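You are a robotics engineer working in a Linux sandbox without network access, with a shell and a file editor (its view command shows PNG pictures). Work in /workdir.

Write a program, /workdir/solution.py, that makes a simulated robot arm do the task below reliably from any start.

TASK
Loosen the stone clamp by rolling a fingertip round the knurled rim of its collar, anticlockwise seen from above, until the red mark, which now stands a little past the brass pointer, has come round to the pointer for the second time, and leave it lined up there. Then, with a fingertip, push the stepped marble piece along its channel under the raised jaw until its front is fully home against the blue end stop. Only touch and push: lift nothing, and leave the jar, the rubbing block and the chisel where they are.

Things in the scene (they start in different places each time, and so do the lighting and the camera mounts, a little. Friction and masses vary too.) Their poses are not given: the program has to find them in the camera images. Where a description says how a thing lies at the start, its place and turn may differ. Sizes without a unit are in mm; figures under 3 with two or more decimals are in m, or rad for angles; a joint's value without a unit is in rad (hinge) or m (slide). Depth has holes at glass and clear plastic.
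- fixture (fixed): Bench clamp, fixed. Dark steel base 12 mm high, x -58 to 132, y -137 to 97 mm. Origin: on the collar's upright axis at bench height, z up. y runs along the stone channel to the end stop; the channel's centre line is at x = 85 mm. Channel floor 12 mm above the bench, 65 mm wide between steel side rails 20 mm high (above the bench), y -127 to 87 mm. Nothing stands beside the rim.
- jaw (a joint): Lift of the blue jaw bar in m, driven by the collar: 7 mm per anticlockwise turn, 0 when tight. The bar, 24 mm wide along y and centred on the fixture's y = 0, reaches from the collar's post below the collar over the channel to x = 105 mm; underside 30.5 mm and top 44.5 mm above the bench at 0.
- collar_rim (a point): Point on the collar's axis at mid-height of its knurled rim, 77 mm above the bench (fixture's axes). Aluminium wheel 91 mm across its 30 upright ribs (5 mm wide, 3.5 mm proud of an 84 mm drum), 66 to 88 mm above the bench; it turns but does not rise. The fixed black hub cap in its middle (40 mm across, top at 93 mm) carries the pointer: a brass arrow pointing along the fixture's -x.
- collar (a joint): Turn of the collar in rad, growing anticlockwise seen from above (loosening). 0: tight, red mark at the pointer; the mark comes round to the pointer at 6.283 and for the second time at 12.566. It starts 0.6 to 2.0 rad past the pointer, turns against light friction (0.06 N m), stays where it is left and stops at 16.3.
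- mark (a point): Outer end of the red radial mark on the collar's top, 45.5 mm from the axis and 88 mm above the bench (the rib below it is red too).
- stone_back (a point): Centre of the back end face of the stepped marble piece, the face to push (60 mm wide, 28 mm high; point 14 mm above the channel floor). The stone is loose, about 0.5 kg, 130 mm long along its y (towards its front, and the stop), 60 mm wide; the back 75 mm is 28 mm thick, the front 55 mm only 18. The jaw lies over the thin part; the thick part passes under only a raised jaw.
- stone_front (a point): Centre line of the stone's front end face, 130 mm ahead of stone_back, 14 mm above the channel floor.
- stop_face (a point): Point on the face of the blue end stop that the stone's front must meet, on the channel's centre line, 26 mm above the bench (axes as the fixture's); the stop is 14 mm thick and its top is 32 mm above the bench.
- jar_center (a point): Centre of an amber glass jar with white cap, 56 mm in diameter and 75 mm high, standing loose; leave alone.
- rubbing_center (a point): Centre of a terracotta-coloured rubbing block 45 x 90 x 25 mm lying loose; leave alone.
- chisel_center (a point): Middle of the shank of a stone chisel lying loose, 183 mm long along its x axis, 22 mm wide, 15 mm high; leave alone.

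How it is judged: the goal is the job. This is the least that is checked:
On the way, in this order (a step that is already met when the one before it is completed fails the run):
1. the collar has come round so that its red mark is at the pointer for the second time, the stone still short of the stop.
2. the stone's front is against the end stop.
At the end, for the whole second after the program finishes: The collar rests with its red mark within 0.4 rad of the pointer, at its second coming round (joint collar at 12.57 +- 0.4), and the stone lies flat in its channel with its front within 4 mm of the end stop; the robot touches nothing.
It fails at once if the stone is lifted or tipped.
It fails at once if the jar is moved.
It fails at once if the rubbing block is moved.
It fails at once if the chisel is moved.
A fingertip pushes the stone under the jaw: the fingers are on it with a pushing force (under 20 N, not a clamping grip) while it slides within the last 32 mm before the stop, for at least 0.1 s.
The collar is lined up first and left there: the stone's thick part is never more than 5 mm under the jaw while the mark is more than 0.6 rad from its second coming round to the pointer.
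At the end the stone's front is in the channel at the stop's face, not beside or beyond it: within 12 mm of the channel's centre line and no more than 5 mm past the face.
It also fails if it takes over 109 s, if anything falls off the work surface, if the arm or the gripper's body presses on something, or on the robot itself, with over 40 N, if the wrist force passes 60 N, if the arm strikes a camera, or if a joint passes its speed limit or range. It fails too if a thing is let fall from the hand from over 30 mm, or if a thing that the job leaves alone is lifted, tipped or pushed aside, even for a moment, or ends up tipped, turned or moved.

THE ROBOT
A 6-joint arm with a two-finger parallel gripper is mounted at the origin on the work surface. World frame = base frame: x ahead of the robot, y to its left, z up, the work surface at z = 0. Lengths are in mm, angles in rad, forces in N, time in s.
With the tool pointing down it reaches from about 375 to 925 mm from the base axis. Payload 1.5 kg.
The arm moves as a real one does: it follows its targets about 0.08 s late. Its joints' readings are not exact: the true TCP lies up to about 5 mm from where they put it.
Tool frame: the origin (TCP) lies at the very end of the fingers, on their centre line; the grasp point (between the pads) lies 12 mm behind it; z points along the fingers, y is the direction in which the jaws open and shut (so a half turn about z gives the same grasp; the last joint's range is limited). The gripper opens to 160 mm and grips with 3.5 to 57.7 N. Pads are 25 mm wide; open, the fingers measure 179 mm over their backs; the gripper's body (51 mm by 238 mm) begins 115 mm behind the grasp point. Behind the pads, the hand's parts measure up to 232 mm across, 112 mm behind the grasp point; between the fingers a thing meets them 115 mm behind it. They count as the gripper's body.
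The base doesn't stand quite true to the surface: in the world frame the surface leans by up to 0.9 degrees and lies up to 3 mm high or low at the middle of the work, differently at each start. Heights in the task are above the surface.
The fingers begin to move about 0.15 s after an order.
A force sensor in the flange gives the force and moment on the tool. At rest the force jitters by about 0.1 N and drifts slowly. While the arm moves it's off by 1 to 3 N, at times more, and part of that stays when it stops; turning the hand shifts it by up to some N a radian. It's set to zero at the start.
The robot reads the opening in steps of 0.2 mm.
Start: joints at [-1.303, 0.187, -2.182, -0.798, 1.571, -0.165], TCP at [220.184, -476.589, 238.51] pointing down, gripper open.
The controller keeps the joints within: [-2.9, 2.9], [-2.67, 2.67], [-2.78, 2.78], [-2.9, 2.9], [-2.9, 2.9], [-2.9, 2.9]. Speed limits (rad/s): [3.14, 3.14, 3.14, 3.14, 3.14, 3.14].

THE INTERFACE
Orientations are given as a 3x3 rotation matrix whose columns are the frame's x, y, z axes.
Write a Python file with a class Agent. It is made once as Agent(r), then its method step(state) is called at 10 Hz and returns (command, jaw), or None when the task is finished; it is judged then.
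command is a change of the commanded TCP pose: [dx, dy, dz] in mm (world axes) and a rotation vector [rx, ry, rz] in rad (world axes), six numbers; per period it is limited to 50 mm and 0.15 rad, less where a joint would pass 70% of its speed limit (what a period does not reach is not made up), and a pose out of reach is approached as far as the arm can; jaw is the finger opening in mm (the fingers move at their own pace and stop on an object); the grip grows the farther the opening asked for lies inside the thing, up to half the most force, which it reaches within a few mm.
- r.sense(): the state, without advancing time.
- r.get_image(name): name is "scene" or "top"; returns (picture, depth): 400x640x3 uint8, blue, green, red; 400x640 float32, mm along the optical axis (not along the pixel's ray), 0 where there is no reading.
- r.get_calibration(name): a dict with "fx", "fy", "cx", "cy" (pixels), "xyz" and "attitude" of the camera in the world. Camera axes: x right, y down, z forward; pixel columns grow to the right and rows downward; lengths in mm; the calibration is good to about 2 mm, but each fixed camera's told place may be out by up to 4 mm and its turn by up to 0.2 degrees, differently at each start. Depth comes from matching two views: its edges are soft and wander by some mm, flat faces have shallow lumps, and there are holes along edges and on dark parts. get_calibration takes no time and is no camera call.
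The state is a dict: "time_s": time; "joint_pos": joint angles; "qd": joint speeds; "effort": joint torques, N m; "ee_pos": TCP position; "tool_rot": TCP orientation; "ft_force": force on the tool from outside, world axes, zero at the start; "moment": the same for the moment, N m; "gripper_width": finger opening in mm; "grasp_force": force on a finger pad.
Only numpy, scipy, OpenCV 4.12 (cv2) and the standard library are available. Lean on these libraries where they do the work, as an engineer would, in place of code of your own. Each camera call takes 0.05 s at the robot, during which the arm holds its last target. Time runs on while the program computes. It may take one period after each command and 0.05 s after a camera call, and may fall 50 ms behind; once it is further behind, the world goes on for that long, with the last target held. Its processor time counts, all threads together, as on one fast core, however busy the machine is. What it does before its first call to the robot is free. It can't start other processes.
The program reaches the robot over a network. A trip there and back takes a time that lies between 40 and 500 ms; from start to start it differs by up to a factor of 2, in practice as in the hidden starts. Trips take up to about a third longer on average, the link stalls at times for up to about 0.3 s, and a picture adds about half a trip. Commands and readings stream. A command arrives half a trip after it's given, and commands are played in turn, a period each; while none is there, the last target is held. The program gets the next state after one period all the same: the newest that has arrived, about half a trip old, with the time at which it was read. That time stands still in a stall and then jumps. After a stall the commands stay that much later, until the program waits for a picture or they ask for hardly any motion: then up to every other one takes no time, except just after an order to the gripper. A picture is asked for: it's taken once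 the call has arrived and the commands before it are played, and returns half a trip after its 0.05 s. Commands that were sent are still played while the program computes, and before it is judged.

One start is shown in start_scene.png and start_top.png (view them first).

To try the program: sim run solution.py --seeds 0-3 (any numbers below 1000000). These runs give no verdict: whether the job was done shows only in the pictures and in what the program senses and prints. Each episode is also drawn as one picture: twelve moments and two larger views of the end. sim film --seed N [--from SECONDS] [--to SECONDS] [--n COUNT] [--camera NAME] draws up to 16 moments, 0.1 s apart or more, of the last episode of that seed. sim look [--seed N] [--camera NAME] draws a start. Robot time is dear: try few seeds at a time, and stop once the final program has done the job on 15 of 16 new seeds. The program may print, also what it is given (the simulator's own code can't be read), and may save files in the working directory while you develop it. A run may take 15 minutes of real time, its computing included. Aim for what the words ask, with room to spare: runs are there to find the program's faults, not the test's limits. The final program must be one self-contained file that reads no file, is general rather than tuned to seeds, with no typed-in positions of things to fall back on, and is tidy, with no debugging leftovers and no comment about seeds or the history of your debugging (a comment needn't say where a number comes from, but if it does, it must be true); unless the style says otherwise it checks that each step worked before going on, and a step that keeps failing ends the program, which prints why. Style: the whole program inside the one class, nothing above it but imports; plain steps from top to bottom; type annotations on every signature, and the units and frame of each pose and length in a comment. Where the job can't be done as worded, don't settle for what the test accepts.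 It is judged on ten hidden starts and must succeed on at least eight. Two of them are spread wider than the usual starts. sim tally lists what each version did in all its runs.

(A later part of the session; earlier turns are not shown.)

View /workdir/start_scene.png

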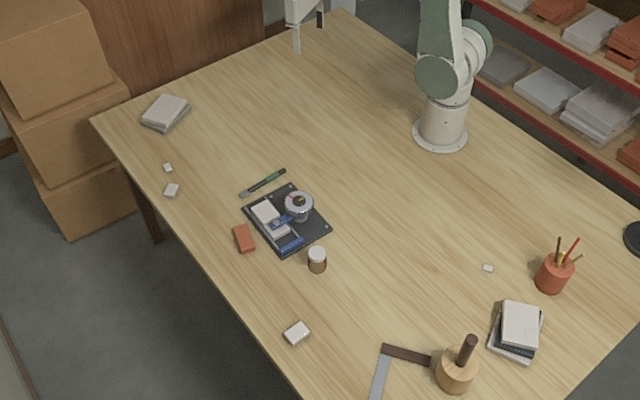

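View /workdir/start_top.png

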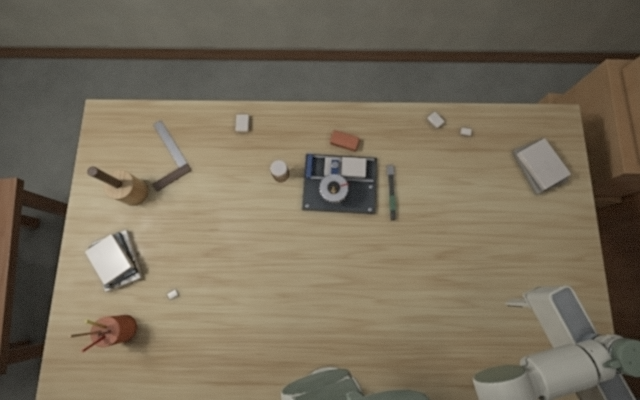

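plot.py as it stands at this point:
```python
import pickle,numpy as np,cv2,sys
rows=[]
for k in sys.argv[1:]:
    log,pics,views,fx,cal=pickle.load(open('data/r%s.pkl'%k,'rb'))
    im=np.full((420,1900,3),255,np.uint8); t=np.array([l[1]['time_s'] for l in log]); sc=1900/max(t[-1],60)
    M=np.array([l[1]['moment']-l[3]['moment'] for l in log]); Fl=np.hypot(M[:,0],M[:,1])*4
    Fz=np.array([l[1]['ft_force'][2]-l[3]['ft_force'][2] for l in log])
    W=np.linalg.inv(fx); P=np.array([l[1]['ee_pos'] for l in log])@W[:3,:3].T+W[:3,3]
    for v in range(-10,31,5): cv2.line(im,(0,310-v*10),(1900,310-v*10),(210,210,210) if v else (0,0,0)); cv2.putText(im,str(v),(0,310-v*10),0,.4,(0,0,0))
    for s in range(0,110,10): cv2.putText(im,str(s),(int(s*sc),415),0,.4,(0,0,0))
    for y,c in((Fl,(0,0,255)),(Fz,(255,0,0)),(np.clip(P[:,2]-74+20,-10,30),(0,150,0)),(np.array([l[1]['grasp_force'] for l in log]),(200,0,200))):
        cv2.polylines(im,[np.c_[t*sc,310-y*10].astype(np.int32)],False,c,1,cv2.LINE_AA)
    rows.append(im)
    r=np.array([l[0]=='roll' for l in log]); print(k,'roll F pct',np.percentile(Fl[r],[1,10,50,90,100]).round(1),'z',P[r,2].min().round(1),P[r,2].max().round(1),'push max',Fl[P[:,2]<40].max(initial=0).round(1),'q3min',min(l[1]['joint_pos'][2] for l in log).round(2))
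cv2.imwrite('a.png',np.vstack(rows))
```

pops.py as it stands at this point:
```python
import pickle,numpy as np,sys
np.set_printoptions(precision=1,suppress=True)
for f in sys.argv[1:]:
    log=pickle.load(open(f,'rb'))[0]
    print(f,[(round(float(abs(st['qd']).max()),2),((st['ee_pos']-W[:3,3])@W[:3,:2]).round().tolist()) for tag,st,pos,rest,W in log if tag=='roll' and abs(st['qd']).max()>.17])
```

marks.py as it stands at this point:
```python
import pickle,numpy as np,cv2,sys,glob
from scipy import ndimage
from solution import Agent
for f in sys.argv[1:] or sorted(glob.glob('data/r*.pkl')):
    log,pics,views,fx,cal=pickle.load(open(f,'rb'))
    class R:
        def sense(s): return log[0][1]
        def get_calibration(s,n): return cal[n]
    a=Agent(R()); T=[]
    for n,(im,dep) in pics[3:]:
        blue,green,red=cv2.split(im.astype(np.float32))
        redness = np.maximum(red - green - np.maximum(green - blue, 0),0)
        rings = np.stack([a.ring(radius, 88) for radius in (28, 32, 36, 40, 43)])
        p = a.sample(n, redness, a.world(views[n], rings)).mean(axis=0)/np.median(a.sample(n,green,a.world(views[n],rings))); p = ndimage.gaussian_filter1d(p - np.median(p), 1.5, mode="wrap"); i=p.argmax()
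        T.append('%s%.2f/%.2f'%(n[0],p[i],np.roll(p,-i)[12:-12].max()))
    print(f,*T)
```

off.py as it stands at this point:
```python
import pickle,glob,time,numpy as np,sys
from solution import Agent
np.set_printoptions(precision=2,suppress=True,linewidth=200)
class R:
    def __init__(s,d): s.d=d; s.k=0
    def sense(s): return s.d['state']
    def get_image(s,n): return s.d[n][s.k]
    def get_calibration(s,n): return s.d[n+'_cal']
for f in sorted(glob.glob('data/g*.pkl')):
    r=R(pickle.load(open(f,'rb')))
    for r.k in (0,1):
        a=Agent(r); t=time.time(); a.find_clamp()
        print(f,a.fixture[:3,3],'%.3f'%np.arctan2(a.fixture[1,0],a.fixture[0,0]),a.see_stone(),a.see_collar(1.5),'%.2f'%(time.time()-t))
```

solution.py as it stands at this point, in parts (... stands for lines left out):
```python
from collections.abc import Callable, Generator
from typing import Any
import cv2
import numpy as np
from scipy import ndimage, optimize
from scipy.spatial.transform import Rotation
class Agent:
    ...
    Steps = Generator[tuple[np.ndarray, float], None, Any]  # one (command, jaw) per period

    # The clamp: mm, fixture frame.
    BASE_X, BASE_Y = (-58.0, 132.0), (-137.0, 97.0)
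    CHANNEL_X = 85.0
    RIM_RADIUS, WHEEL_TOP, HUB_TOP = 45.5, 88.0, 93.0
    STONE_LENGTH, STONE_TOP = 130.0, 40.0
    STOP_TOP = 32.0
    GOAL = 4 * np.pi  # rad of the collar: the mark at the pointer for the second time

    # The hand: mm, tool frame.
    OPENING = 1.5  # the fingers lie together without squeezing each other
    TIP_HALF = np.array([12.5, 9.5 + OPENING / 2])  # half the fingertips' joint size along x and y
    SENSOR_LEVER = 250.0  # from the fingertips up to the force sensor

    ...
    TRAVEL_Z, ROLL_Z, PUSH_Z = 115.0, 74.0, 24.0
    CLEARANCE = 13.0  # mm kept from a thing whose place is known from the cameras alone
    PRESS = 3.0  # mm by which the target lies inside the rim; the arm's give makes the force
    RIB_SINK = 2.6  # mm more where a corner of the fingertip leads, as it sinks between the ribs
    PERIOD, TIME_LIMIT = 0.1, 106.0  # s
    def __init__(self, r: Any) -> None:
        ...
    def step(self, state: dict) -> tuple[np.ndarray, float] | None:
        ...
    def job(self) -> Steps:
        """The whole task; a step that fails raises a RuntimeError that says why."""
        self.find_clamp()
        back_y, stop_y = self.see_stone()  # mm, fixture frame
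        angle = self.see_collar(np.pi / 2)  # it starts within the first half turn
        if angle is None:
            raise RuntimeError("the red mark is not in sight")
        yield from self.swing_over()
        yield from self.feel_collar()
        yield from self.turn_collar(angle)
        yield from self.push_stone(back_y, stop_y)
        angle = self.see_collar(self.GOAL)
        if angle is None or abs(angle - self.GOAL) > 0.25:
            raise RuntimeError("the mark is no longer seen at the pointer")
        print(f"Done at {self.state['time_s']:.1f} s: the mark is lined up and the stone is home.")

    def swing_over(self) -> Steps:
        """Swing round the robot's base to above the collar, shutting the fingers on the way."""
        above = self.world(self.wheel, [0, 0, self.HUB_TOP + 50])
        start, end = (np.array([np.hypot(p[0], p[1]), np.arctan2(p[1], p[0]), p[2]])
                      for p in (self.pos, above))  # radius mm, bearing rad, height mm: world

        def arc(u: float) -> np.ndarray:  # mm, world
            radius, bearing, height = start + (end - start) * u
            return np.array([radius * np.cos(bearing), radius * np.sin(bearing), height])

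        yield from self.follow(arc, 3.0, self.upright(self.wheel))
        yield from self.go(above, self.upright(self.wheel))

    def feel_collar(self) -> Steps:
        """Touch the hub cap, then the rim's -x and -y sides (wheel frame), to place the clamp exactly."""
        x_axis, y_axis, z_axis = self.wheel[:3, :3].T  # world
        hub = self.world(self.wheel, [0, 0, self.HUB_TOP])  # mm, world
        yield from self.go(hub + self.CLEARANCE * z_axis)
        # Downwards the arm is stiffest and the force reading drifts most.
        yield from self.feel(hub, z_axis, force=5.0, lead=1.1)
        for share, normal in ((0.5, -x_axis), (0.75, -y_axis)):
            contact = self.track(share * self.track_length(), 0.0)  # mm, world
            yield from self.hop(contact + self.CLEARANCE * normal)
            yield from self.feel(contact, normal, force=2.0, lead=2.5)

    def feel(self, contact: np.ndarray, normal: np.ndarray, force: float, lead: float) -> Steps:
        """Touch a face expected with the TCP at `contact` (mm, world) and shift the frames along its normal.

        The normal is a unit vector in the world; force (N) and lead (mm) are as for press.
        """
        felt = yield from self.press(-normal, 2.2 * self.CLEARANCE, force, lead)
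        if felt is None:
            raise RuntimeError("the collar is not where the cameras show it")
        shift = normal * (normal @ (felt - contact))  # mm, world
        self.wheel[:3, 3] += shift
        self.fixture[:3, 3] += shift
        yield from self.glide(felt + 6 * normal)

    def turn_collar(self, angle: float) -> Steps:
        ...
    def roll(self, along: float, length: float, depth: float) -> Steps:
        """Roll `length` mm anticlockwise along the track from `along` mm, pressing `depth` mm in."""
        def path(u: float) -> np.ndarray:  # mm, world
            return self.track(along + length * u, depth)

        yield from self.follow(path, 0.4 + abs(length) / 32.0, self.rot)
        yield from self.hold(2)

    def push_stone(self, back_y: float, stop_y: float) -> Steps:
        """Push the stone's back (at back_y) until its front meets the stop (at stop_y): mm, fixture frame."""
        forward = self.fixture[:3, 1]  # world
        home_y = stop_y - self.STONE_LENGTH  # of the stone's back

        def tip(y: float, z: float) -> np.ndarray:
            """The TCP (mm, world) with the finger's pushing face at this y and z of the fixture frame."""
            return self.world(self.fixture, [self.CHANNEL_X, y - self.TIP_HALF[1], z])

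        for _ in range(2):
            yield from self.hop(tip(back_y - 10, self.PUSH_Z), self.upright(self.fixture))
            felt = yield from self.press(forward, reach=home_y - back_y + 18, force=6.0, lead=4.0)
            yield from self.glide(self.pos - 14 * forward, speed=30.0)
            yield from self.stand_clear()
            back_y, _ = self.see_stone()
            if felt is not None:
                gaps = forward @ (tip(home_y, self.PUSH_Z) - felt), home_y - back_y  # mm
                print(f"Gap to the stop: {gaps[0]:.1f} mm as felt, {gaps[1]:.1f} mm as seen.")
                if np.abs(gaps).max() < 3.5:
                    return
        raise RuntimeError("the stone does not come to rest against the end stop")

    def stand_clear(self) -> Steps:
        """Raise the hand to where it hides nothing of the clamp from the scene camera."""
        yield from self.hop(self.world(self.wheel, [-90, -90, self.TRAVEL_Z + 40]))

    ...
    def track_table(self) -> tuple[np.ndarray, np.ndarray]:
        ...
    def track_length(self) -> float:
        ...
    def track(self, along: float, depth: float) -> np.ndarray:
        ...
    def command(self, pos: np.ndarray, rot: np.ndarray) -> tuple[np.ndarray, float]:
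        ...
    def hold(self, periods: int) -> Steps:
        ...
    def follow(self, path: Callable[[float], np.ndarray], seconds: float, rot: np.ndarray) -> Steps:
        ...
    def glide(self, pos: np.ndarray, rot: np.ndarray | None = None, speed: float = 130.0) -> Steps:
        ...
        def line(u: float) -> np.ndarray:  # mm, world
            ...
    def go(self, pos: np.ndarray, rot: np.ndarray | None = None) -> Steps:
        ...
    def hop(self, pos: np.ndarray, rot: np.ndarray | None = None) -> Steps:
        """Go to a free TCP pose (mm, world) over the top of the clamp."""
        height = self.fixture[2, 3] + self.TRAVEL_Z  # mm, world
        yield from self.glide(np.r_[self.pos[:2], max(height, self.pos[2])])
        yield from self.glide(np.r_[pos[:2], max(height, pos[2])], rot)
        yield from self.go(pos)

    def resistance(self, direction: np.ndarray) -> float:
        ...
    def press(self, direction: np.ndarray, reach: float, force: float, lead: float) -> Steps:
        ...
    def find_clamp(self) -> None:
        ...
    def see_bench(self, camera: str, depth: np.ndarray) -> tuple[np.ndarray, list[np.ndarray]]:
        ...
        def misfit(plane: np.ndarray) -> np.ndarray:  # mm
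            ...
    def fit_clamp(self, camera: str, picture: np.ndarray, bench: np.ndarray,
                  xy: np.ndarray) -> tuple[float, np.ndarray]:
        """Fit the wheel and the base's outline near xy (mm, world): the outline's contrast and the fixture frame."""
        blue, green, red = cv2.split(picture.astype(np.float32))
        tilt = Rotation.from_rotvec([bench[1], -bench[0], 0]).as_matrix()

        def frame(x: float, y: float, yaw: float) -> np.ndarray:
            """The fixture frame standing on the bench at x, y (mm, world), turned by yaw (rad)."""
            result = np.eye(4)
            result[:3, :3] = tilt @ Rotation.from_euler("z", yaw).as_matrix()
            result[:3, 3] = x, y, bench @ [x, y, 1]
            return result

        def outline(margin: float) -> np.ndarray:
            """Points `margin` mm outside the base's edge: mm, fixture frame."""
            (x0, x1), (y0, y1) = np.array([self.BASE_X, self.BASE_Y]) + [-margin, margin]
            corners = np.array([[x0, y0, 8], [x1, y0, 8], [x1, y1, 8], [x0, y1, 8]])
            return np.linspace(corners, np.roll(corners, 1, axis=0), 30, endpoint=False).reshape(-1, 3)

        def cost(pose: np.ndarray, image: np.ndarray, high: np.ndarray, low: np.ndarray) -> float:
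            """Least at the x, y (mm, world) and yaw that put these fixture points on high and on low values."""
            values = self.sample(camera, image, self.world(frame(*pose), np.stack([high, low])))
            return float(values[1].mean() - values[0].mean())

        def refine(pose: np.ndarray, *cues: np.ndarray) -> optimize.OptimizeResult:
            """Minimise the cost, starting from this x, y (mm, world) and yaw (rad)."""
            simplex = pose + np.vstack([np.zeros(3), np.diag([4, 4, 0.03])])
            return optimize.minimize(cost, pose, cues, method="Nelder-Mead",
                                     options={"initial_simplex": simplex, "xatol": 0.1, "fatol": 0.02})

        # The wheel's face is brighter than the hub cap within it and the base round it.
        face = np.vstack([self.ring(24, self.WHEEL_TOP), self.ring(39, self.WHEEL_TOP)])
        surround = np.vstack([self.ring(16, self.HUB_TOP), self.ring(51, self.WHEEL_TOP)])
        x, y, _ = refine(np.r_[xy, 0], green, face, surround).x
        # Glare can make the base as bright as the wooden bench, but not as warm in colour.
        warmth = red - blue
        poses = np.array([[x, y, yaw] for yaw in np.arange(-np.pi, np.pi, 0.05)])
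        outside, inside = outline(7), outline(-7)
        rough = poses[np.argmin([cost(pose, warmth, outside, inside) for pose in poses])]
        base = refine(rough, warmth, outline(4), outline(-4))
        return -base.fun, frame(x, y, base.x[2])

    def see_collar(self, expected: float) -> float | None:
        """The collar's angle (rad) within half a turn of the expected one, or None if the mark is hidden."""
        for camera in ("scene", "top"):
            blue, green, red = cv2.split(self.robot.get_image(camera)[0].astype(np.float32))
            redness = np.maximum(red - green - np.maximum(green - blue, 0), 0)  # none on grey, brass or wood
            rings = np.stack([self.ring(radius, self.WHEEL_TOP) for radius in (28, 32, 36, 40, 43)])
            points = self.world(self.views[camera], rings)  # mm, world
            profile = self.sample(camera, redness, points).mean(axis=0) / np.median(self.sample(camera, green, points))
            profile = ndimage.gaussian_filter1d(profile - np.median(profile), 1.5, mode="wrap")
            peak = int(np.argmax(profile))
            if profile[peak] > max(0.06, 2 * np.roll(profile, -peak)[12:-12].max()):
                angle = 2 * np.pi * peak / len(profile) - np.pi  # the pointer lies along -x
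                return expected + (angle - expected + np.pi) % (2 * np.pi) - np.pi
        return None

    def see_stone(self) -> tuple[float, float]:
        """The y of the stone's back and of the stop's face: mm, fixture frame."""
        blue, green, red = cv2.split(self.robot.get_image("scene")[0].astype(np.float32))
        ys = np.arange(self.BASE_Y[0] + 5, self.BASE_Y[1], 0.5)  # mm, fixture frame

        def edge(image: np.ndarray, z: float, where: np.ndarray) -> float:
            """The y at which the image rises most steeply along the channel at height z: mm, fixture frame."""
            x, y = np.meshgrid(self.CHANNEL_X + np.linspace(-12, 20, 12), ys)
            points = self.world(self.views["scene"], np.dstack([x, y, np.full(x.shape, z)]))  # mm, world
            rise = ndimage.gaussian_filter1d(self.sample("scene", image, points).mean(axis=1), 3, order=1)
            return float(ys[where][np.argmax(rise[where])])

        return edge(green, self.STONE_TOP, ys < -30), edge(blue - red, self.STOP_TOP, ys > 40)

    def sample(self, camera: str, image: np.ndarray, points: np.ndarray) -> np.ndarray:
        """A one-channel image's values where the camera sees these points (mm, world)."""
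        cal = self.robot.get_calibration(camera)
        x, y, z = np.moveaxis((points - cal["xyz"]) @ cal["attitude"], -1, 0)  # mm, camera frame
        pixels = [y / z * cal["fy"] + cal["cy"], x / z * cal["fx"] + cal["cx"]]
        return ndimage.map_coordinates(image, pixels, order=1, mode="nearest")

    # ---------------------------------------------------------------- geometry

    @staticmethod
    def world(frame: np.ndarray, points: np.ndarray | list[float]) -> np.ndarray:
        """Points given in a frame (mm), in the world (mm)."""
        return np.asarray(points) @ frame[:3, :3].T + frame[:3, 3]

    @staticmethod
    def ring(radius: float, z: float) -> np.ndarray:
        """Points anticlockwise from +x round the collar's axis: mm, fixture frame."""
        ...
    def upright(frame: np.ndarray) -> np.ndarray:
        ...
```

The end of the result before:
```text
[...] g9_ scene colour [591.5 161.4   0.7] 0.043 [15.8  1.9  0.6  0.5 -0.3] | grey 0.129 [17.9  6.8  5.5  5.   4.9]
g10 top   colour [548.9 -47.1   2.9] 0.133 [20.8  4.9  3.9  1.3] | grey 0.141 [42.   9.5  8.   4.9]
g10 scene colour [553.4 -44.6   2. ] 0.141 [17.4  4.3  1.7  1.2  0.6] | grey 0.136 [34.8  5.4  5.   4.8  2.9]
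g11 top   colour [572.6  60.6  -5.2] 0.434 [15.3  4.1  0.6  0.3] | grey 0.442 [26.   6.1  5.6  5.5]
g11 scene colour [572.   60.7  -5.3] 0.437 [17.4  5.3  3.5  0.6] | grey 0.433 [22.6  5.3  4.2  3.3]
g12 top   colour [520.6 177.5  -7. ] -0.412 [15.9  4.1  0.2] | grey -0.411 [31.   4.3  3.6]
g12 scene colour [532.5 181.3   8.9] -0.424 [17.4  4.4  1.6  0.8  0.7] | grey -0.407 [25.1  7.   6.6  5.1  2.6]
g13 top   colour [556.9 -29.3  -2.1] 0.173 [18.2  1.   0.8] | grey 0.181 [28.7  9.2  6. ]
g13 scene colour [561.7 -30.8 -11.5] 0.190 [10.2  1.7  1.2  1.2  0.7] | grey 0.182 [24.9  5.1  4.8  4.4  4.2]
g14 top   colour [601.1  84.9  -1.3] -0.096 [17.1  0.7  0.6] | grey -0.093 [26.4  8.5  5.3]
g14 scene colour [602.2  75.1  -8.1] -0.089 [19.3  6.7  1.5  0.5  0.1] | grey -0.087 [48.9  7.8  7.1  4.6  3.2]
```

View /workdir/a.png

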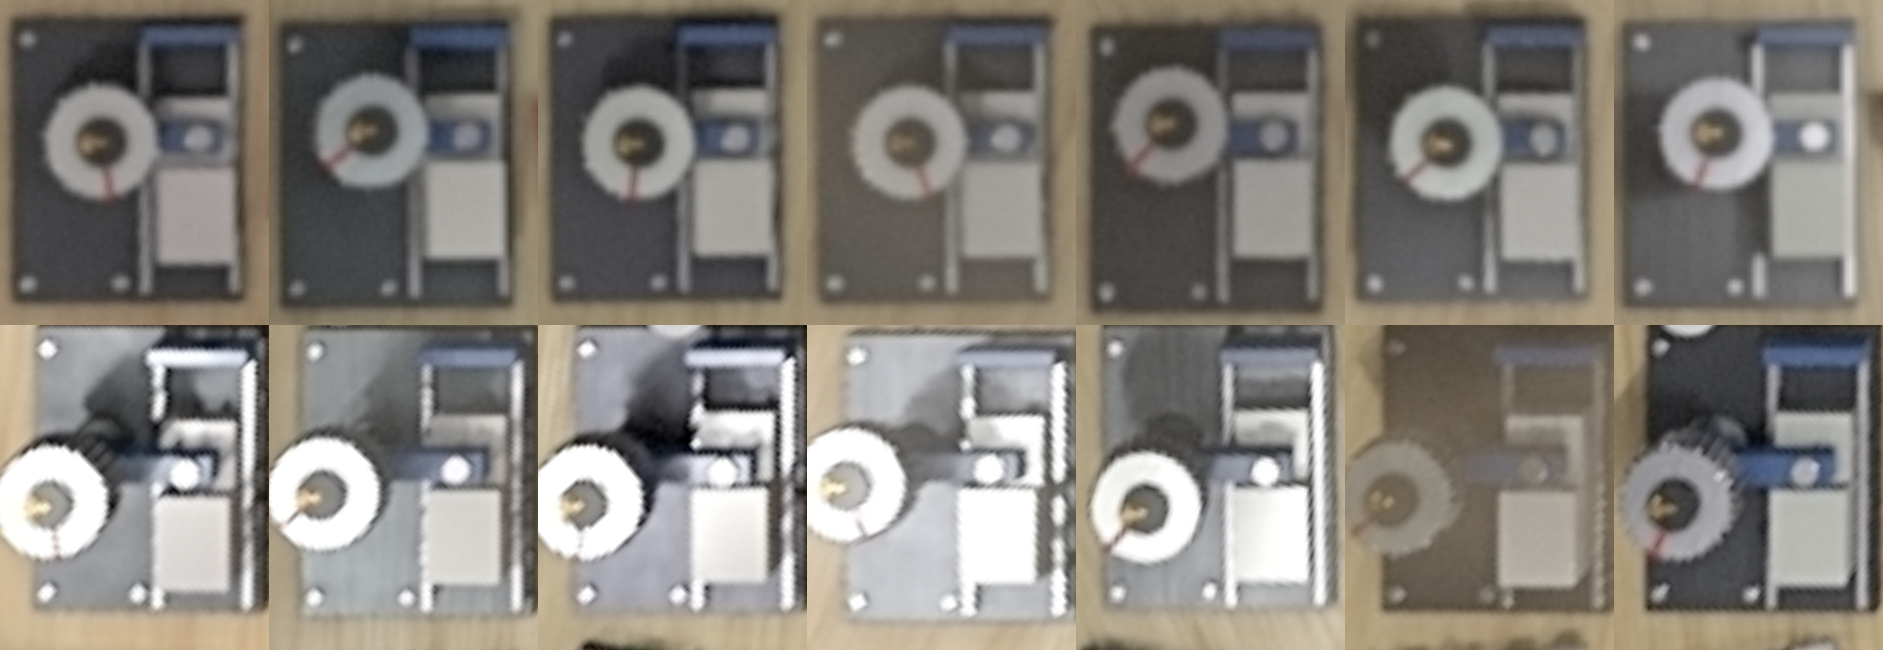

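```bash
cd /workdir; python3 - <<'E'
s=open('solution.py').read()
def rep(a,b):
    global s
    assert a in s,a
    s=s.replace(a,b)
a=s.index("    def see_collar"); b=s.index("    def sample(")
s=s[:a]+'''    def see_collar(self, expected: float) -> float | None:
        """The collar's angle (rad) within half a turn of the expected one, or None if the mark is hidden."""
        for camera in ("scene", "top"):
            profile = self.mark_profile(camera, self.robot.get_image(camera)[0])
            peak = int(np.argmax(profile))
            if profile[peak] > max(0.055, 2 * np.roll(profile, -peak)[12:-12].max()):
                angle = 2 * np.pi * peak / len(profile) - np.pi  # the pointer lies along -x
                return expected + (angle - expected + np.pi) % (2 * np.pi) - np.pi
        return None

    def mark_profile(self, camera: str, picture: np.ndarray) -> np.ndarray:
        """How much the wheel's face looks like the mark, anticlockwise from the fixture's +x."""
        rings = np.stack([self.ring(radius, self.WHEEL_TOP) for radius in (29, 32, 35, 38, 41)])
        points = self.world(self.views[camera], rings)  # mm, world
        colours = np.array([self.sample(camera, channel, points) for channel in cv2.split(np.float32(picture))])
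        face = np.median(colours, axis=(1, 2))
        blue, green, red = colours - face[:, None, None]
        redness = np.maximum(red - green - np.maximum(green - blue, 0), 0).mean(axis=0)  # none on brass or wood
        # Where glare bleaches the face, the mark is only a thin dark line on white.
        light = colours[1].mean(axis=0)
        filled = ndimage.grey_closing(light, 9, mode="wrap")
        line = np.where(filled > 240, filled - light, 0)
        return ndimage.gaussian_filter1d((redness + line) / (face[1] + 10), 1.5, mode="wrap")

    def see_stone(self) -> tuple[float, float]:
        """The y of the stone's back and of the stop's face, from the sharper view of each: mm, fixture frame."""
        backs, stops = [], []
        for camera in ("scene", "top"):
            blue, green, red = cv2.split(np.float32(self.robot.get_image(camera)[0]))
            backs.append(self.edge(camera, green, self.BASE_Y[0] + 12, -30, self.STONE_TOP))
            stops.append(self.edge(camera, blue - red, 40, self.BASE_Y[1], self.STOP_TOP))
        return max(backs)[1], max(stops)[1]

    def edge(self, camera: str, image: np.ndarray, start: float, end: float, z: float) -> tuple[float, float]:
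        """The steepest rise of an image along the channel, and its y: start, end, z and y in mm, fixture frame."""
        x, y = np.meshgrid(self.CHANNEL_X + np.linspace(-12, 20, 12), np.arange(start, end, 0.5))
        points = self.world(self.views[camera], np.dstack([x, y, np.full(x.shape, z)]))  # mm, world
        rise = ndimage.gaussian_filter1d(self.sample(camera, image, points).mean(axis=1), 4, order=1)
        return float(rise.max()), float(y[np.argmax(rise), 0])

'''+s[b:]
rep("cv2.split(picture.astype(np.float32))","cv2.split(np.float32(picture))")
rep('''        """Raise the hand to where it hides nothing of the clamp from the scene camera."""
        yield from self.hop(self.world(self.wheel, [-90, -90, self.TRAVEL_Z + 40]))
''','''        """Raise the hand and swing it to the right, where it hides the clamp from neither camera."""
        above = self.world(self.fixture, [0, 0, self.TRAVEL_Z + 50])  # mm, world
        yield from self.hop(Rotation.from_euler("z", -0.6).apply(above))
''')
rep("yield from self.glide(np.r_[pos[:2], max(height, pos[2])], rot)","yield from self.glide(np.r_[pos[:2], max(height, pos[2])], rot, speed=180.0)")
rep("self.go(hub + self.CLEARANCE * z_axis)","self.go(hub + (self.CLEARANCE + 5) * z_axis)")
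rep("        felt = yield from self.press(-normal, 2.2 * self.CLEARANCE, force, lead)","        reach = normal @ (self.pos - contact) + self.CLEARANCE  # mm\n        felt = yield from self.press(-normal, reach, force, lead)")
rep("above = self.world(self.wheel, [0, 0, self.HUB_TOP + 50])","above = self.world(self.wheel, [0, 0, self.HUB_TOP + 50])  # mm, world")
open('solution.py','w').write(s)
E
cat > marks.py <<'E'
import pickle,numpy as np,cv2,sys,glob
from solution import Agent
def show(a,n,im):
    p=a.mark_profile(n,im); i=p.argmax(); return '%s%.1f:%.2f/%.2f'%(n[0],(i*np.pi/90-np.pi)%(2*np.pi),p[i],np.roll(p,-i)[12:-12].max())
for f in sorted(glob.glob('old/*r[0-9]*.pkl')+glob.glob('data/r*.pkl')):
    log,pics,views,fx,cal=pickle.load(open(f,'rb'))
    class R:
        def sense(s): return log[0][1]
        def get_calibration(s,n): return cal[n]
    a=Agent(R()); a.views=views
    print(f,*[show(a,n,im) for n,(im,dep) in pics[3:]])
class R:
    def __init__(s,d): s.d=d; s.k=0
    def sense(s): return s.d['state']
    def get_image(s,n): return s.d[n][s.k]
    def get_calibration(s,n): return s.d[n+'_cal']
for f in sorted(glob.glob('data/g*.pkl'),key=lambda f:int(f[6:].split('_')[0])):
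    r=R(pickle.load(open(f,'rb'))); a=Agent(r); a.find_clamp(); o=[]
    for n in('scene','top'):
        b,g,rd=cv2.split(np.float32(r.get_image(n)[0])); o+=[show(a,n,r.get_image(n)[0]),'back %.1f %.1f'%a.edge(n,g,-125,-30,40),'stop %.1f %.1f |'%a.edge(n,b-rd,40,97,32)]
    print(f[5:8],*o,a.see_stone())
E
python3 marks.py
```

```text
data/r496.pkl s1.3:0.10/0.01 t1.3:0.14/0.01 s3.6:0.04/0.01 t3.6:0.07/0.03 s6.0:0.22/0.02 t5.6:0.00/0.00 s3.4:0.02/0.01 t2.0:0.12/0.01 s4.4:0.22/0.01 t0.8:0.02/0.01 s5.7:0.02/0.01 t4.4:0.01/0.01 s6.1:0.18/0.01 t3.6:0.01/0.01 s6.1:0.18/0.02 t3.6:0.01/0.00 s6.1:0.17/0.02 t6.1:0.15/0.01 s0.0:0.29/0.01 t3.7:0.01/0.01 s0.0:0.30/0.01 t3.6:0.01/0.01 s0.0:0.19/0.02 t0.0:0.14/0.01 s0.0:0.19/0.01 s0.0:0.20/0.01 t0.0:0.14/0.00
old/b_r447.pkl s1.9:0.15/0.02 s4.2:0.18/0.01 s0.3:0.11/0.01 s2.4:0.13/0.02 s4.6:0.17/0.02 s5.8:0.13/0.03 s0.0:0.12/0.02 s0.0:0.11/0.01 s0.0:0.11/0.01 s0.0:0.11/0.01
old/b_r475.pkl s1.3:0.22/0.01 s3.6:0.23/0.02 s5.9:0.21/0.04 s4.4:0.01/0.00 t2.0:0.05/0.01 s4.2:0.26/0.01 s5.8:0.18/0.02 s0.0:0.17/0.01 s0.0:0.19/0.02 s0.0:0.19/0.02 s0.0:0.19/0.02
old/c_r447.pkl s1.9:0.15/0.02 s4.2:0.18/0.00 s0.3:0.11/0.01 s2.5:0.13/0.02 s4.6:0.19/0.02 s5.9:0.14/0.02 s0.0:0.12/0.01 s0.0:0.11/0.01 s0.0:0.12/0.02 s0.0:0.11/0.01
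old/r447.pkl s1.9:0.15/0.02 s4.2:0.16/0.01 s0.3:0.12/0.01 s2.5:0.16/0.02 s4.9:0.19/0.02 s5.9:0.12/0.02 s0.0:0.12/0.01 s0.0:0.12/0.02 s0.0:0.11/0.02 s0.0:0.12/0.02
old/r475.pkl s1.3:0.22/0.01 s3.5:0.25/0.02 s6.0:0.19/0.03 s2.1:0.00/0.00 s3.0:0.23/0.02 s5.4:0.20/0.02 s5.9:0.19/0.03 s0.0:0.19/0.02 s0.0:0.19/0.02 s0.0:0.18/0.02 s0.0:0.19/0.02
old/r536.pkl s1.6:0.20/0.02 s4.0:0.28/0.02 s0.1:0.17/0.01 s2.4:0.18/0.00 s4.7:0.21/0.02 s5.8:0.19/0.02 s0.0:0.19/0.01 s0.0:0.19/0.02 s0.0:0.20/0.02
old/r572.pkl s0.9:0.12/0.01 s3.1:0.14/0.01 s5.5:0.14/0.03 s1.3:0.02/0.00 t1.4:0.10/0.01 s3.7:0.13/0.00 s5.8:0.12/0.03 s0.0:0.15/0.02 s0.0:0.15/0.03 s0.0:0.14/0.02 s0.0:0.15/0.02
old/r575.pkl s0.7:0.11/0.01 s2.8:0.13/0.03 s5.1:0.13/0.02 s3.9:0.01/0.00 t1.1:0.12/0.00 s3.4:0.13/0.02 s5.7:0.13/0.03 s6.2:0.11/0.02 s6.2:0.11/0.02 s6.2:0.11/0.02
g0_ s0.6:0.16/0.01 back 12.4 -103.0 stop 2.2 74.5 | t0.6:0.11/0.01 back 8.2 -104.0 stop 1.3 73.5 | (-103.0, 74.5)
g1_ s1.6:0.20/0.02 back 12.0 -103.0 stop 2.1 74.0 | t1.7:0.16/0.02 back 8.2 -103.0 stop 1.5 73.5 | (-103.0, 74.0)
g2_ s0.7:0.11/0.01 back 7.5 -95.0 stop 1.5 73.5 | t0.7:0.13/0.01 back 7.9 -94.5 stop 1.5 72.5 | (-94.5, 73.5)
g3_ s1.1:0.11/0.01 back 8.7 -99.0 stop 1.1 73.5 | t1.2:0.14/0.02 back 6.3 -97.5 stop 0.9 73.5 | (-99.0, 73.5)
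g4_ s1.6:0.08/0.01 back 7.4 -103.5 stop 0.9 73.0 | t1.6:0.12/0.01 back 7.3 -103.5 stop 1.0 72.5 | (-103.5, 72.5)
g5_ s1.4:0.15/0.01 back 9.5 -102.5 stop 1.9 75.0 | t1.4:0.13/0.01 back 7.4 -103.5 stop 1.3 72.0 | (-102.5, 75.0)
g8_ s1.7:0.16/0.03 back 5.6 -101.5 stop 0.8 84.5 | t1.8:0.11/0.01 back 6.2 -100.5 stop 1.0 73.0 | (-100.5, 73.0)
g9_ s0.7:0.20/0.02 back 4.5 -96.0 stop 1.3 74.0 | t0.7:0.13/0.01 back 6.7 -96.5 stop 1.4 72.5 | (-96.5, 72.5)
g10 s1.4:0.07/0.02 back 4.7 -94.0 stop 0.3 80.5 | t1.5:0.09/0.01 back 6.2 -93.5 stop 1.2 73.0 | (-93.5, 73.0)
g11 s1.8:0.16/0.02 back 5.3 -95.5 stop 0.5 74.0 | t1.9:0.08/0.01 back 4.1 -95.0 stop 1.0 73.5 | (-95.5, 73.5)
g12 s0.8:0.05/0.01 back 5.8 -93.5 stop 0.5 74.0 | t0.8:0.12/0.01 back 5.3 -96.0 stop 0.9 71.5 | (-93.5, 71.5)
g13 s0.7:0.04/0.00 back 6.5 -98.0 stop 1.1 74.0 | t0.8:0.07/0.01 back 5.2 -97.5 stop 1.0 73.5 | (-98.0, 74.0)
g14 s1.2:0.16/0.00 back 8.7 -97.5 stop 1.7 73.5 | t1.2:0.07/0.01 back 4.0 -95.0 stop 0.8 73.5 | (-97.5, 73.5)
```

```bash
cd /workdir; python3 - <<'E'
s=open('solution.py').read()
def rep(a,b):
    global s
    assert a in s,a
    s=s.replace(a,b)
rep("max(0.055, 2 *","max(0.04, 2.5 *")
rep("    STOP_TOP = 32.0\n","    STOP_Y = 87.0 - 14.0  # the stop's face: the stop fills the last 14 mm of the channel\n")
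rep("back_y, stop_y = self.see_stone()","back_y = self.see_stone()")
rep("self.push_stone(back_y, stop_y)","self.push_stone(back_y)")
rep('''    def push_stone(self, back_y: float, stop_y: float) -> Steps:
        """Push the stone's back (at back_y) until its front meets the stop (at stop_y): mm, fixture frame."""''','''    def push_stone(self, back_y: float) -> Steps:
        """Push the stone's back, now at back_y (mm, fixture frame), until its front meets the stop."""''')
rep("home_y = stop_y - self.STONE_LENGTH  # of the stone's back","home_y = self.STOP_Y - self.STONE_LENGTH  # of the stone's back: mm, fixture frame")
rep("back_y, _ = self.see_stone()","back_y = self.see_stone()")
a=s.index("    def see_stone"); b=s.index("    def sample(")
s=s[:a]+'''    def see_stone(self) -> float:
        """The y of the stone's back (mm, fixture frame), from the camera that shows its edge more sharply."""
        x, y = np.meshgrid(self.CHANNEL_X + np.linspace(-12, 20, 12), np.arange(-125, -30, 0.5))
        strip = np.dstack([x, y, np.full(x.shape, self.STONE_TOP)])  # along the channel: mm, fixture frame
        rises = []
        for camera, view in self.views.items():
            green = np.float32(self.robot.get_image(camera)[0][..., 1])
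            light = self.sample(camera, green, self.world(view, strip)).mean(axis=1)
            rises.append(ndimage.gaussian_filter1d(light, 4, order=1))
        return float(y[np.argmax(np.max(rises, axis=0)), 0])

'''+s[b:]
open('solution.py','w').write(s)
E
mv data/r496.pkl old/; python3 mkdev.py; for s in 219 253 235 230; do sim run dev.py --seeds $s | grep -v press; done; python3 plot.py $(ls data/r*.pkl | sed 's/.*r\([0-9]*\).pkl/\1/'); python3 pops.py data/r*.pkl
```

```text
seed 219: ran (69.44 s, 1.25 s of it while the program computed)
  peaks (forces smoothed over 0.04 s; joint_speed as a share of its limit): {'wrist_N': 18.84, 'joint_speed': 0.23}
  printed:
    0.0 look exp 1.57 seen 1.82 (1)
    33.2 look exp 4.22 seen 4.22 (2)
    38.0 look exp 6.62 seen 6.6 (1)
    42.5 look exp 9.00 seen 8.83 (1)
    47.0 look exp 11.23 seen None (2)
    49.8 look exp 12.17 seen None (2)
    51.7 look exp 12.57 seen 12.5 (1)
    52.9 look exp 12.50 seen 12.5 (1)
    The collar stands at 12.50 rad.
    Gap to the stop: -1.5 mm as felt, -1.0 mm as seen.
    66.9 look exp 12.57 seen 12.5 (1)
    Done at 66.9 s: the mark is lined up and the stone is home.
    log 572 fixture [577.9  59.8   2. ] yaw 0.43 shift [ 5.5 -1.   7. ]
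seed 219 drawn, picture: /workdir/pics/film_28_219.png
1 run
seed 253: ran (72.67 s, 0.85 s of it while the program computed)
  peaks (forces smoothed over 0.04 s; joint_speed as a share of its limit): {'wrist_N': 16.43, 'joint_speed': 0.43}
  printed:
    0.0 look exp 1.57 seen 0.73 (1)
    31.8 look exp 3.13 seen 2.86 (1)
    36.3 look exp 5.26 seen None (2)
    41.0 look exp 7.66 seen None (2)
    45.6 look exp 10.06 seen 9.81 (1)
    49.9 look exp 12.17 seen None (2)
    51.7 look exp 12.57 seen None (2)
    53.3 look exp 12.57 seen None (2)
    56.6 look exp 12.57 seen 12.5 (1)
    The collar stands at 12.50 rad.
    Gap to the stop: -1.0 mm as felt, -1.0 mm as seen.
    70.4 look exp 12.57 seen 12.5 (1)
    Done at 70.4 s: the mark is lined up and the stone is home.
    log 556 fixture [564.3 -24.7   1.7] yaw 0.18 shift [4.9 5.4 8.6]
seed 253 drawn, picture: /workdir/pics/film_29_253.png
1 run
seed 235: ran (69.35 s, 0.95 s of it while the program computed)
  peaks (forces smoothed over 0.04 s; joint_speed as a share of its limit): {'wrist_N': 20.21, 'joint_speed': 0.33}
  printed:
    0.0 look exp 1.57 seen 1.85 (1)
    33.7 look exp 4.25 seen 4.26 (1)
    38.2 look exp 6.66 seen 6.7 (1)
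    42.6 look exp 9.10 seen 8.83 (1)
    47.1 look exp 11.23 seen 11.24 (1)
    49.5 look exp 12.17 seen 12.08 (1)
    51.2 look exp 12.57 seen 12.6 (1)
    52.4 look exp 12.60 seen 12.6 (1)
    The collar stands at 12.60 rad.
    Gap to the stop: -1.5 mm as felt, 1.0 mm as seen.
    67.0 look exp 12.57 seen 12.6 (1)
    Done at 67.0 s: the mark is lined up and the stone is home.
    log 436 fixture [ 438.  -189.1    4.2] yaw -0.37 shift [4.3 0.2 2.4]
seed 235 drawn, picture: /workdir/pics/film_30_235.png
1 run
seed 230: ran (66.78 s, 0.75 s of it while the program computed)
  peaks (forces smoothed over 0.04 s; joint_speed as a share of its limit): {'wrist_N': 17.45, 'joint_speed': 0.22}
  printed:
    0.0 look exp 1.57 seen 1.29 (1)
    33.0 look exp 3.69 seen 3.6 (1)
    37.3 look exp 6.00 seen 5.93 (1)
    41.7 look exp 8.33 seen 8.2 (1)
    46.1 look exp 10.60 seen 10.54 (1)
    49.4 look exp 12.17 seen 12.11 (1)
    51.0 look exp 12.57 seen 12.57 (1)
    52.2 look exp 12.57 seen 12.53 (1)
    The collar stands at 12.53 rad.
    Gap to the stop: -2.0 mm as felt, -2.5 mm as seen.
    64.6 look exp 12.57 seen 12.57 (1)
    Done at 64.6 s: the mark is lined up and the stone is home.
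    log 442 fixture [443.7 128.   -0.6] yaw 0.43 shift [-0.2 -2.3  2.1]
seed 230 drawn, picture: /workdir/pics/film_31_230.png
1 run
436 roll F pct [ 4.3  4.9  5.8  9.7 13.1] z 72.9 75.4 push max 8.4 q3min -2.62
442 roll F pct [3.3 4.8 6.4 7.8 9.3] z 72.9 75.1 push max 8.3 q3min -2.72
556 roll F pct [3.6 4.7 5.6 8.8 9.8] z 72.7 75.5 push max 8.3 q3min -2.37
572 roll F pct [ 3.1  4.7  5.6  7.7 10.4] z 72.1 75.5 push max 8.0 q3min -2.32
data/r436.pkl [(0.17, [-47.0, -38.0])]
data/r442.pkl []
data/r556.pkl [(0.24, [27.0, 50.0])]
data/r572.pkl [(0.17, [18.0, 54.0])]
```

```bash
cd /workdir; sed -i 's/if np.abs(gaps).max() < 3.5:/if max(gaps) < 3.5:/' solution.py; awk 'length>120' solution.py; sim run solution.py --seeds 500-507 | grep -v drawn
```

```text
seed 500: ran (68.53 s, 0.65 s of it while the program computed)
  peaks (forces smoothed over 0.04 s; joint_speed as a share of its limit): {'wrist_N': 17.47, 'joint_speed': 0.32}
  printed:
    The collar stands at 12.60 rad.
    Gap to the stop: -0.8 mm as felt, 1.5 mm as seen.
    Done at 66.2 s: the mark is lined up and the stone is home.
seed 501: ran (64.13 s, 0.55 s of it while the program computed)
  peaks (forces smoothed over 0.04 s; joint_speed as a share of its limit): {'wrist_N': 17.03, 'joint_speed': 0.32}
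  printed:
    The collar stands at 12.57 rad.
    Gap to the stop: -1.6 mm as felt, -0.5 mm as seen.
    Done at 62.1 s: the mark is lined up and the stone is home.
seed 502: ran (68.16 s, 0.7 s of it while the program computed)
  peaks (forces smoothed over 0.04 s; joint_speed as a share of its limit): {'wrist_N': 15.25, 'joint_speed': 0.31}
  printed:
    The collar stands at 12.57 rad.
    Gap to the stop: -1.2 mm as felt, 0.0 mm as seen.
    Done at 65.8 s: the mark is lined up and the stone is home.
seed 503: ran (70.93 s, 0.7 s of it while the program computed)
  peaks (forces smoothed over 0.04 s; joint_speed as a share of its limit): {'wrist_N': 21.49, 'joint_speed': 0.63}
  printed:
    The collar stands at 12.57 rad.
    Gap to the stop: -1.7 mm as felt, 0.5 mm as seen.
    Done at 68.7 s: the mark is lined up and the stone is home.
seed 504: ran (67.38 s, 0.85 s of it while the program computed)
  peaks (forces smoothed over 0.04 s; joint_speed as a share of its limit): {'wrist_N': 17.38, 'joint_speed': 0.33}
  printed:
    The collar stands at 12.53 rad.
    Gap to the stop: -2.1 mm as felt, -0.5 mm as seen.
    Done at 65.3 s: the mark is lined up and the stone is home.
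seed 505: ran (70.1 s, 0.9 s of it while the program computed)
  peaks (forces smoothed over 0.04 s; joint_speed as a share of its limit): {'wrist_N': 17.3, 'joint_speed': 0.21}
  printed:
    The collar stands at 12.53 rad.
    Gap to the stop: -1.7 mm as felt, -1.5 mm as seen.
    Done at 67.9 s: the mark is lined up and the stone is home.
seed 506: ran (67.87 s, 0.8 s of it while the program computed)
  peaks (forces smoothed over 0.04 s; joint_speed as a share of its limit): {'wrist_N': 15.03, 'joint_speed': 0.37}
  printed:
    The collar stands at 12.57 rad.
    Gap to the stop: -1.3 mm as felt, 0.5 mm as seen.
    Done at 65.8 s: the mark is lined up and the stone is home.
seed 507: ran (65.77 s, 0.9 s of it while the program computed)
  peaks (forces smoothed over 0.04 s; joint_speed as a share of its limit): {'wrist_N': 30.2, 'joint_speed': 0.35}
  printed:
    The collar stands at 12.57 rad.
    Gap to the stop: -1.7 mm as felt, -1.0 mm as seen.
    Done at 63.5 s: the mark is lined up and the stone is home.
8 run
```

```bash
cd /workdir; sim run solution.py --seeds 508-515 | grep -v drawn; sim tally; python3 - <<'E'
import cv2,numpy as np,glob
T=[]
for k in range(500,516):
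    im=cv2.imread(glob.glob('pics/film_*_%d.png'%k)[0]); top=im[675:,:600]; sc=im[675:,600:]
    a=cv2.resize(top[140:310,200:420],None,fx=2.1,fy=2.1,interpolation=cv2.INTER_CUBIC); cv2.putText(a,str(k),(3,22),0,.8,(0,0,255),2); T.append(a)
cv2.imwrite('a.png',np.vstack([np.hstack(T[i:i+4]) for i in range(0,16,4)]))
E
```

View /workdir/a.png

```text
seed 508: ran (68.36 s, 0.85 s of it while the program computed)
  peaks (forces smoothed over 0.04 s; joint_speed as a share of its limit): {'wrist_N': 16.12, 'joint_speed': 0.32}
  printed:
    The collar stands at 12.57 rad.
    Gap to the stop: -1.2 mm as felt, 0.0 mm as seen.
    Done at 66.2 s: the mark is lined up and the stone is home.
seed 509: ran (65.47 s, 0.7 s of it while the program computed)
  peaks (forces smoothed over 0.04 s; joint_speed as a share of its limit): {'wrist_N': 20.1, 'joint_speed': 0.32}
  printed:
    The collar stands at 12.57 rad.
    Gap to the stop: -1.9 mm as felt, -0.5 mm as seen.
    Done at 63.0 s: the mark is lined up and the stone is home.
seed 510: ran (70.58 s, 0.5 s of it while the program computed)
  peaks (forces smoothed over 0.04 s; joint_speed as a share of its limit): {'wrist_N': 20.63, 'joint_speed': 0.32}
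  printed:
    The collar stands at 12.57 rad.
    Gap to the stop: -1.6 mm as felt, 1.0 mm as seen.
    Done at 68.1 s: the mark is lined up and the stone is home.
seed 511: ran (68.88 s, 0.85 s of it while the program computed)
  peaks (forces smoothed over 0.04 s; joint_speed as a share of its limit): {'wrist_N': 21.95, 'joint_speed': 0.31}
  printed:
    The collar stands at 12.57 rad.
    Gap to the stop: -1.8 mm as felt, -0.5 mm as seen.
    Done at 66.7 s: the mark is lined up and the stone is home.
seed 512: ran (70.9 s, 0.7 s of it while the program computed)
  peaks (forces smoothed over 0.04 s; joint_speed as a share of its limit): {'wrist_N': 23.66, 'joint_speed': 0.39}
  printed:
    The collar stands at 12.57 rad.
    Gap to the stop: -1.1 mm as felt, 0.0 mm as seen.
    Done at 68.4 s: the mark is lined up and the stone is home.
seed 513: ran (68.57 s, 0.7 s of it while the program computed)
  peaks (forces smoothed over 0.04 s; joint_speed as a share of its limit): {'wrist_N': 18.02, 'joint_speed': 0.42}
  printed:
    The collar stands at 12.53 rad.
    Gap to the stop: -1.2 mm as felt, 1.5 mm as seen.
    Done at 66.1 s: the mark is lined up and the stone is home.
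seed 514: ran (71.47 s, 0.8 s of it while the program computed)
  peaks (forces smoothed over 0.04 s; joint_speed as a share of its limit): {'wrist_N': 22.72, 'joint_speed': 0.32}
  printed:
    The collar stands at 12.57 rad.
    Gap to the stop: -0.7 mm as felt, 0.5 mm as seen.
    Done at 69.0 s: the mark is lined up and the stone is home.
seed 515: ran (68.57 s, 0.7 s of it while the program computed)
  peaks (forces smoothed over 0.04 s; joint_speed as a share of its limit): {'wrist_N': 15.84, 'joint_speed': 0.33}
  printed:
    The collar stands at 12.53 rad.
    Gap to the stop: -1.9 mm as felt, -1.0 mm as seen.
    Done at 66.3 s: the mark is lined up and the stone is home.
8 run
versions 1-1: 6 runs
version 2, exp.py: 1 runs, on seeds 0; peak wrist force 29 N, highest fall 0 mm, largest shift of a thing to be left alone 0 mm
version 3, dev.py: 2 runs, on seeds 0-1; peak wrist force 22 N, highest fall 0 mm, largest shift of a thing to be left alone 0 mm
version 4, dev.py: 2 runs, on seeds 26,29; peak wrist force 24 N, highest fall 0 mm, largest shift of a thing to be left alone 0 mm
version 5, dev.py: 1 runs, on seeds 21; peak wrist force 12 N, highest fall 0 mm, largest shift of a thing to be left alone 0 mm
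version 6, dev.py: 1 runs, on seeds 29; peak wrist force 23 N, highest fall 0 mm, largest shift of a thing to be left alone 0 mm
version 7, dev.py: 1 runs, on seeds 21; peak wrist force 12 N, highest fall 0 mm, largest shift of a thing to be left alone 0 mm
version 8, dev.py: 1 runs, on seeds 29; peak wrist force 19 N, highest fall 0 mm, largest shift of a thing to be left alone 0 mm
version 9, solution.py: 4 runs, on seeds 100-103; peak wrist force 19 N, highest fall 0 mm, largest shift of a thing to be left alone 0 mm
version 10, dev.py: 1 runs, on seeds 101; peak wrist force 17 N, highest fall 0 mm, largest shift of a thing to be left alone 0 mm
version 11, grab.py: 7 runs, on seeds 201,208,213,217,219,249,253; peak wrist force 0 N, highest fall 0 mm, largest shift of a thing to be left alone 0 mm
version 12, dev.py: 4 runs, on seeds 219,230,235,253; peak wrist force 20 N, highest fall 0 mm, largest shift of a thing to be left alone 0 mm
version 13, solution.py as it stands: 16 runs, on seeds 500-515; peak wrist force 30 N, highest fall 0 mm, largest shift of a thing to be left alone 0 mm
```

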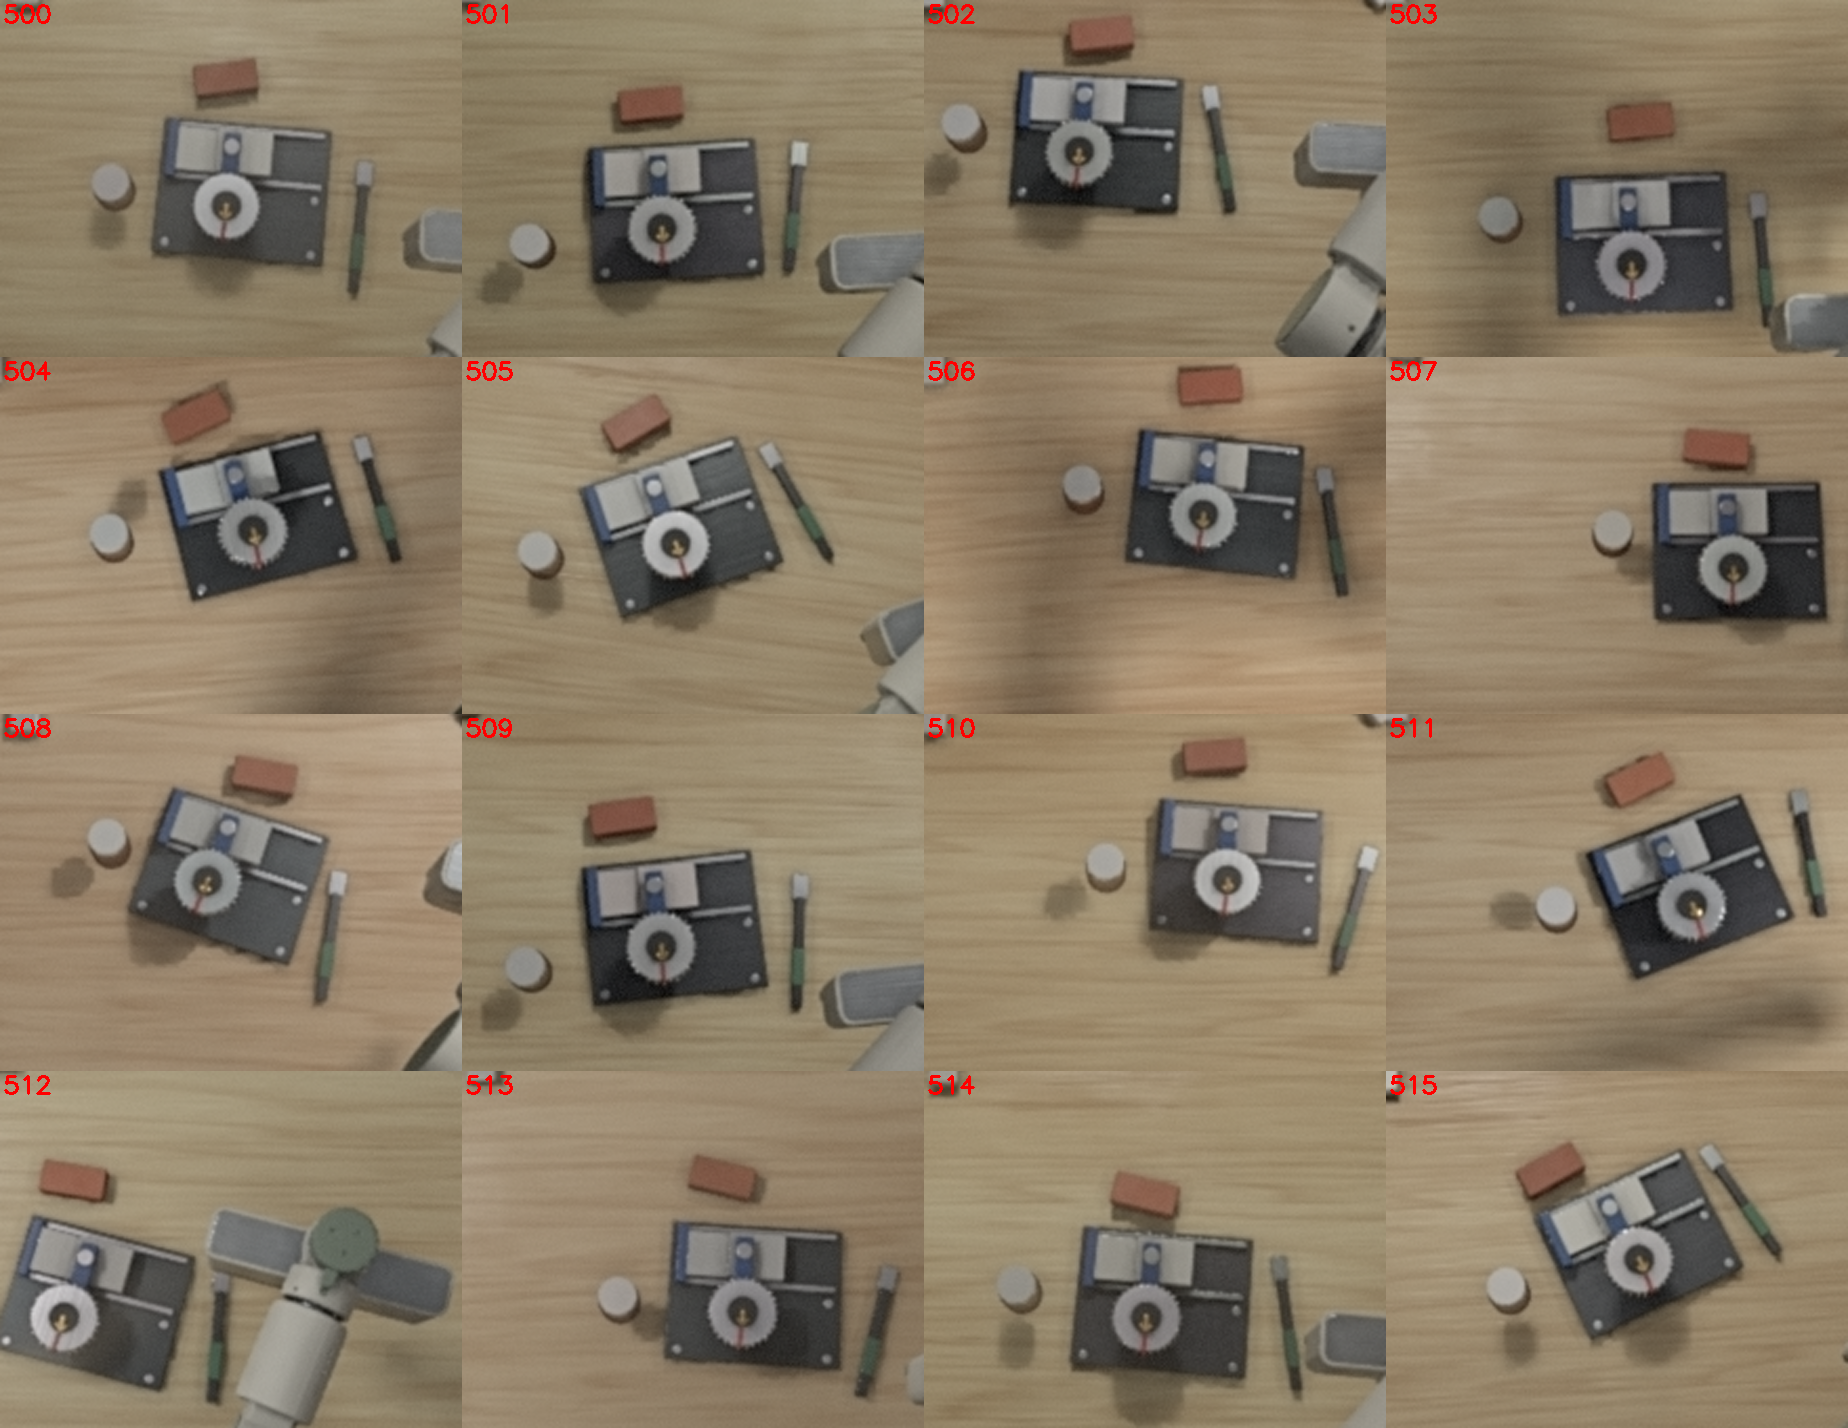

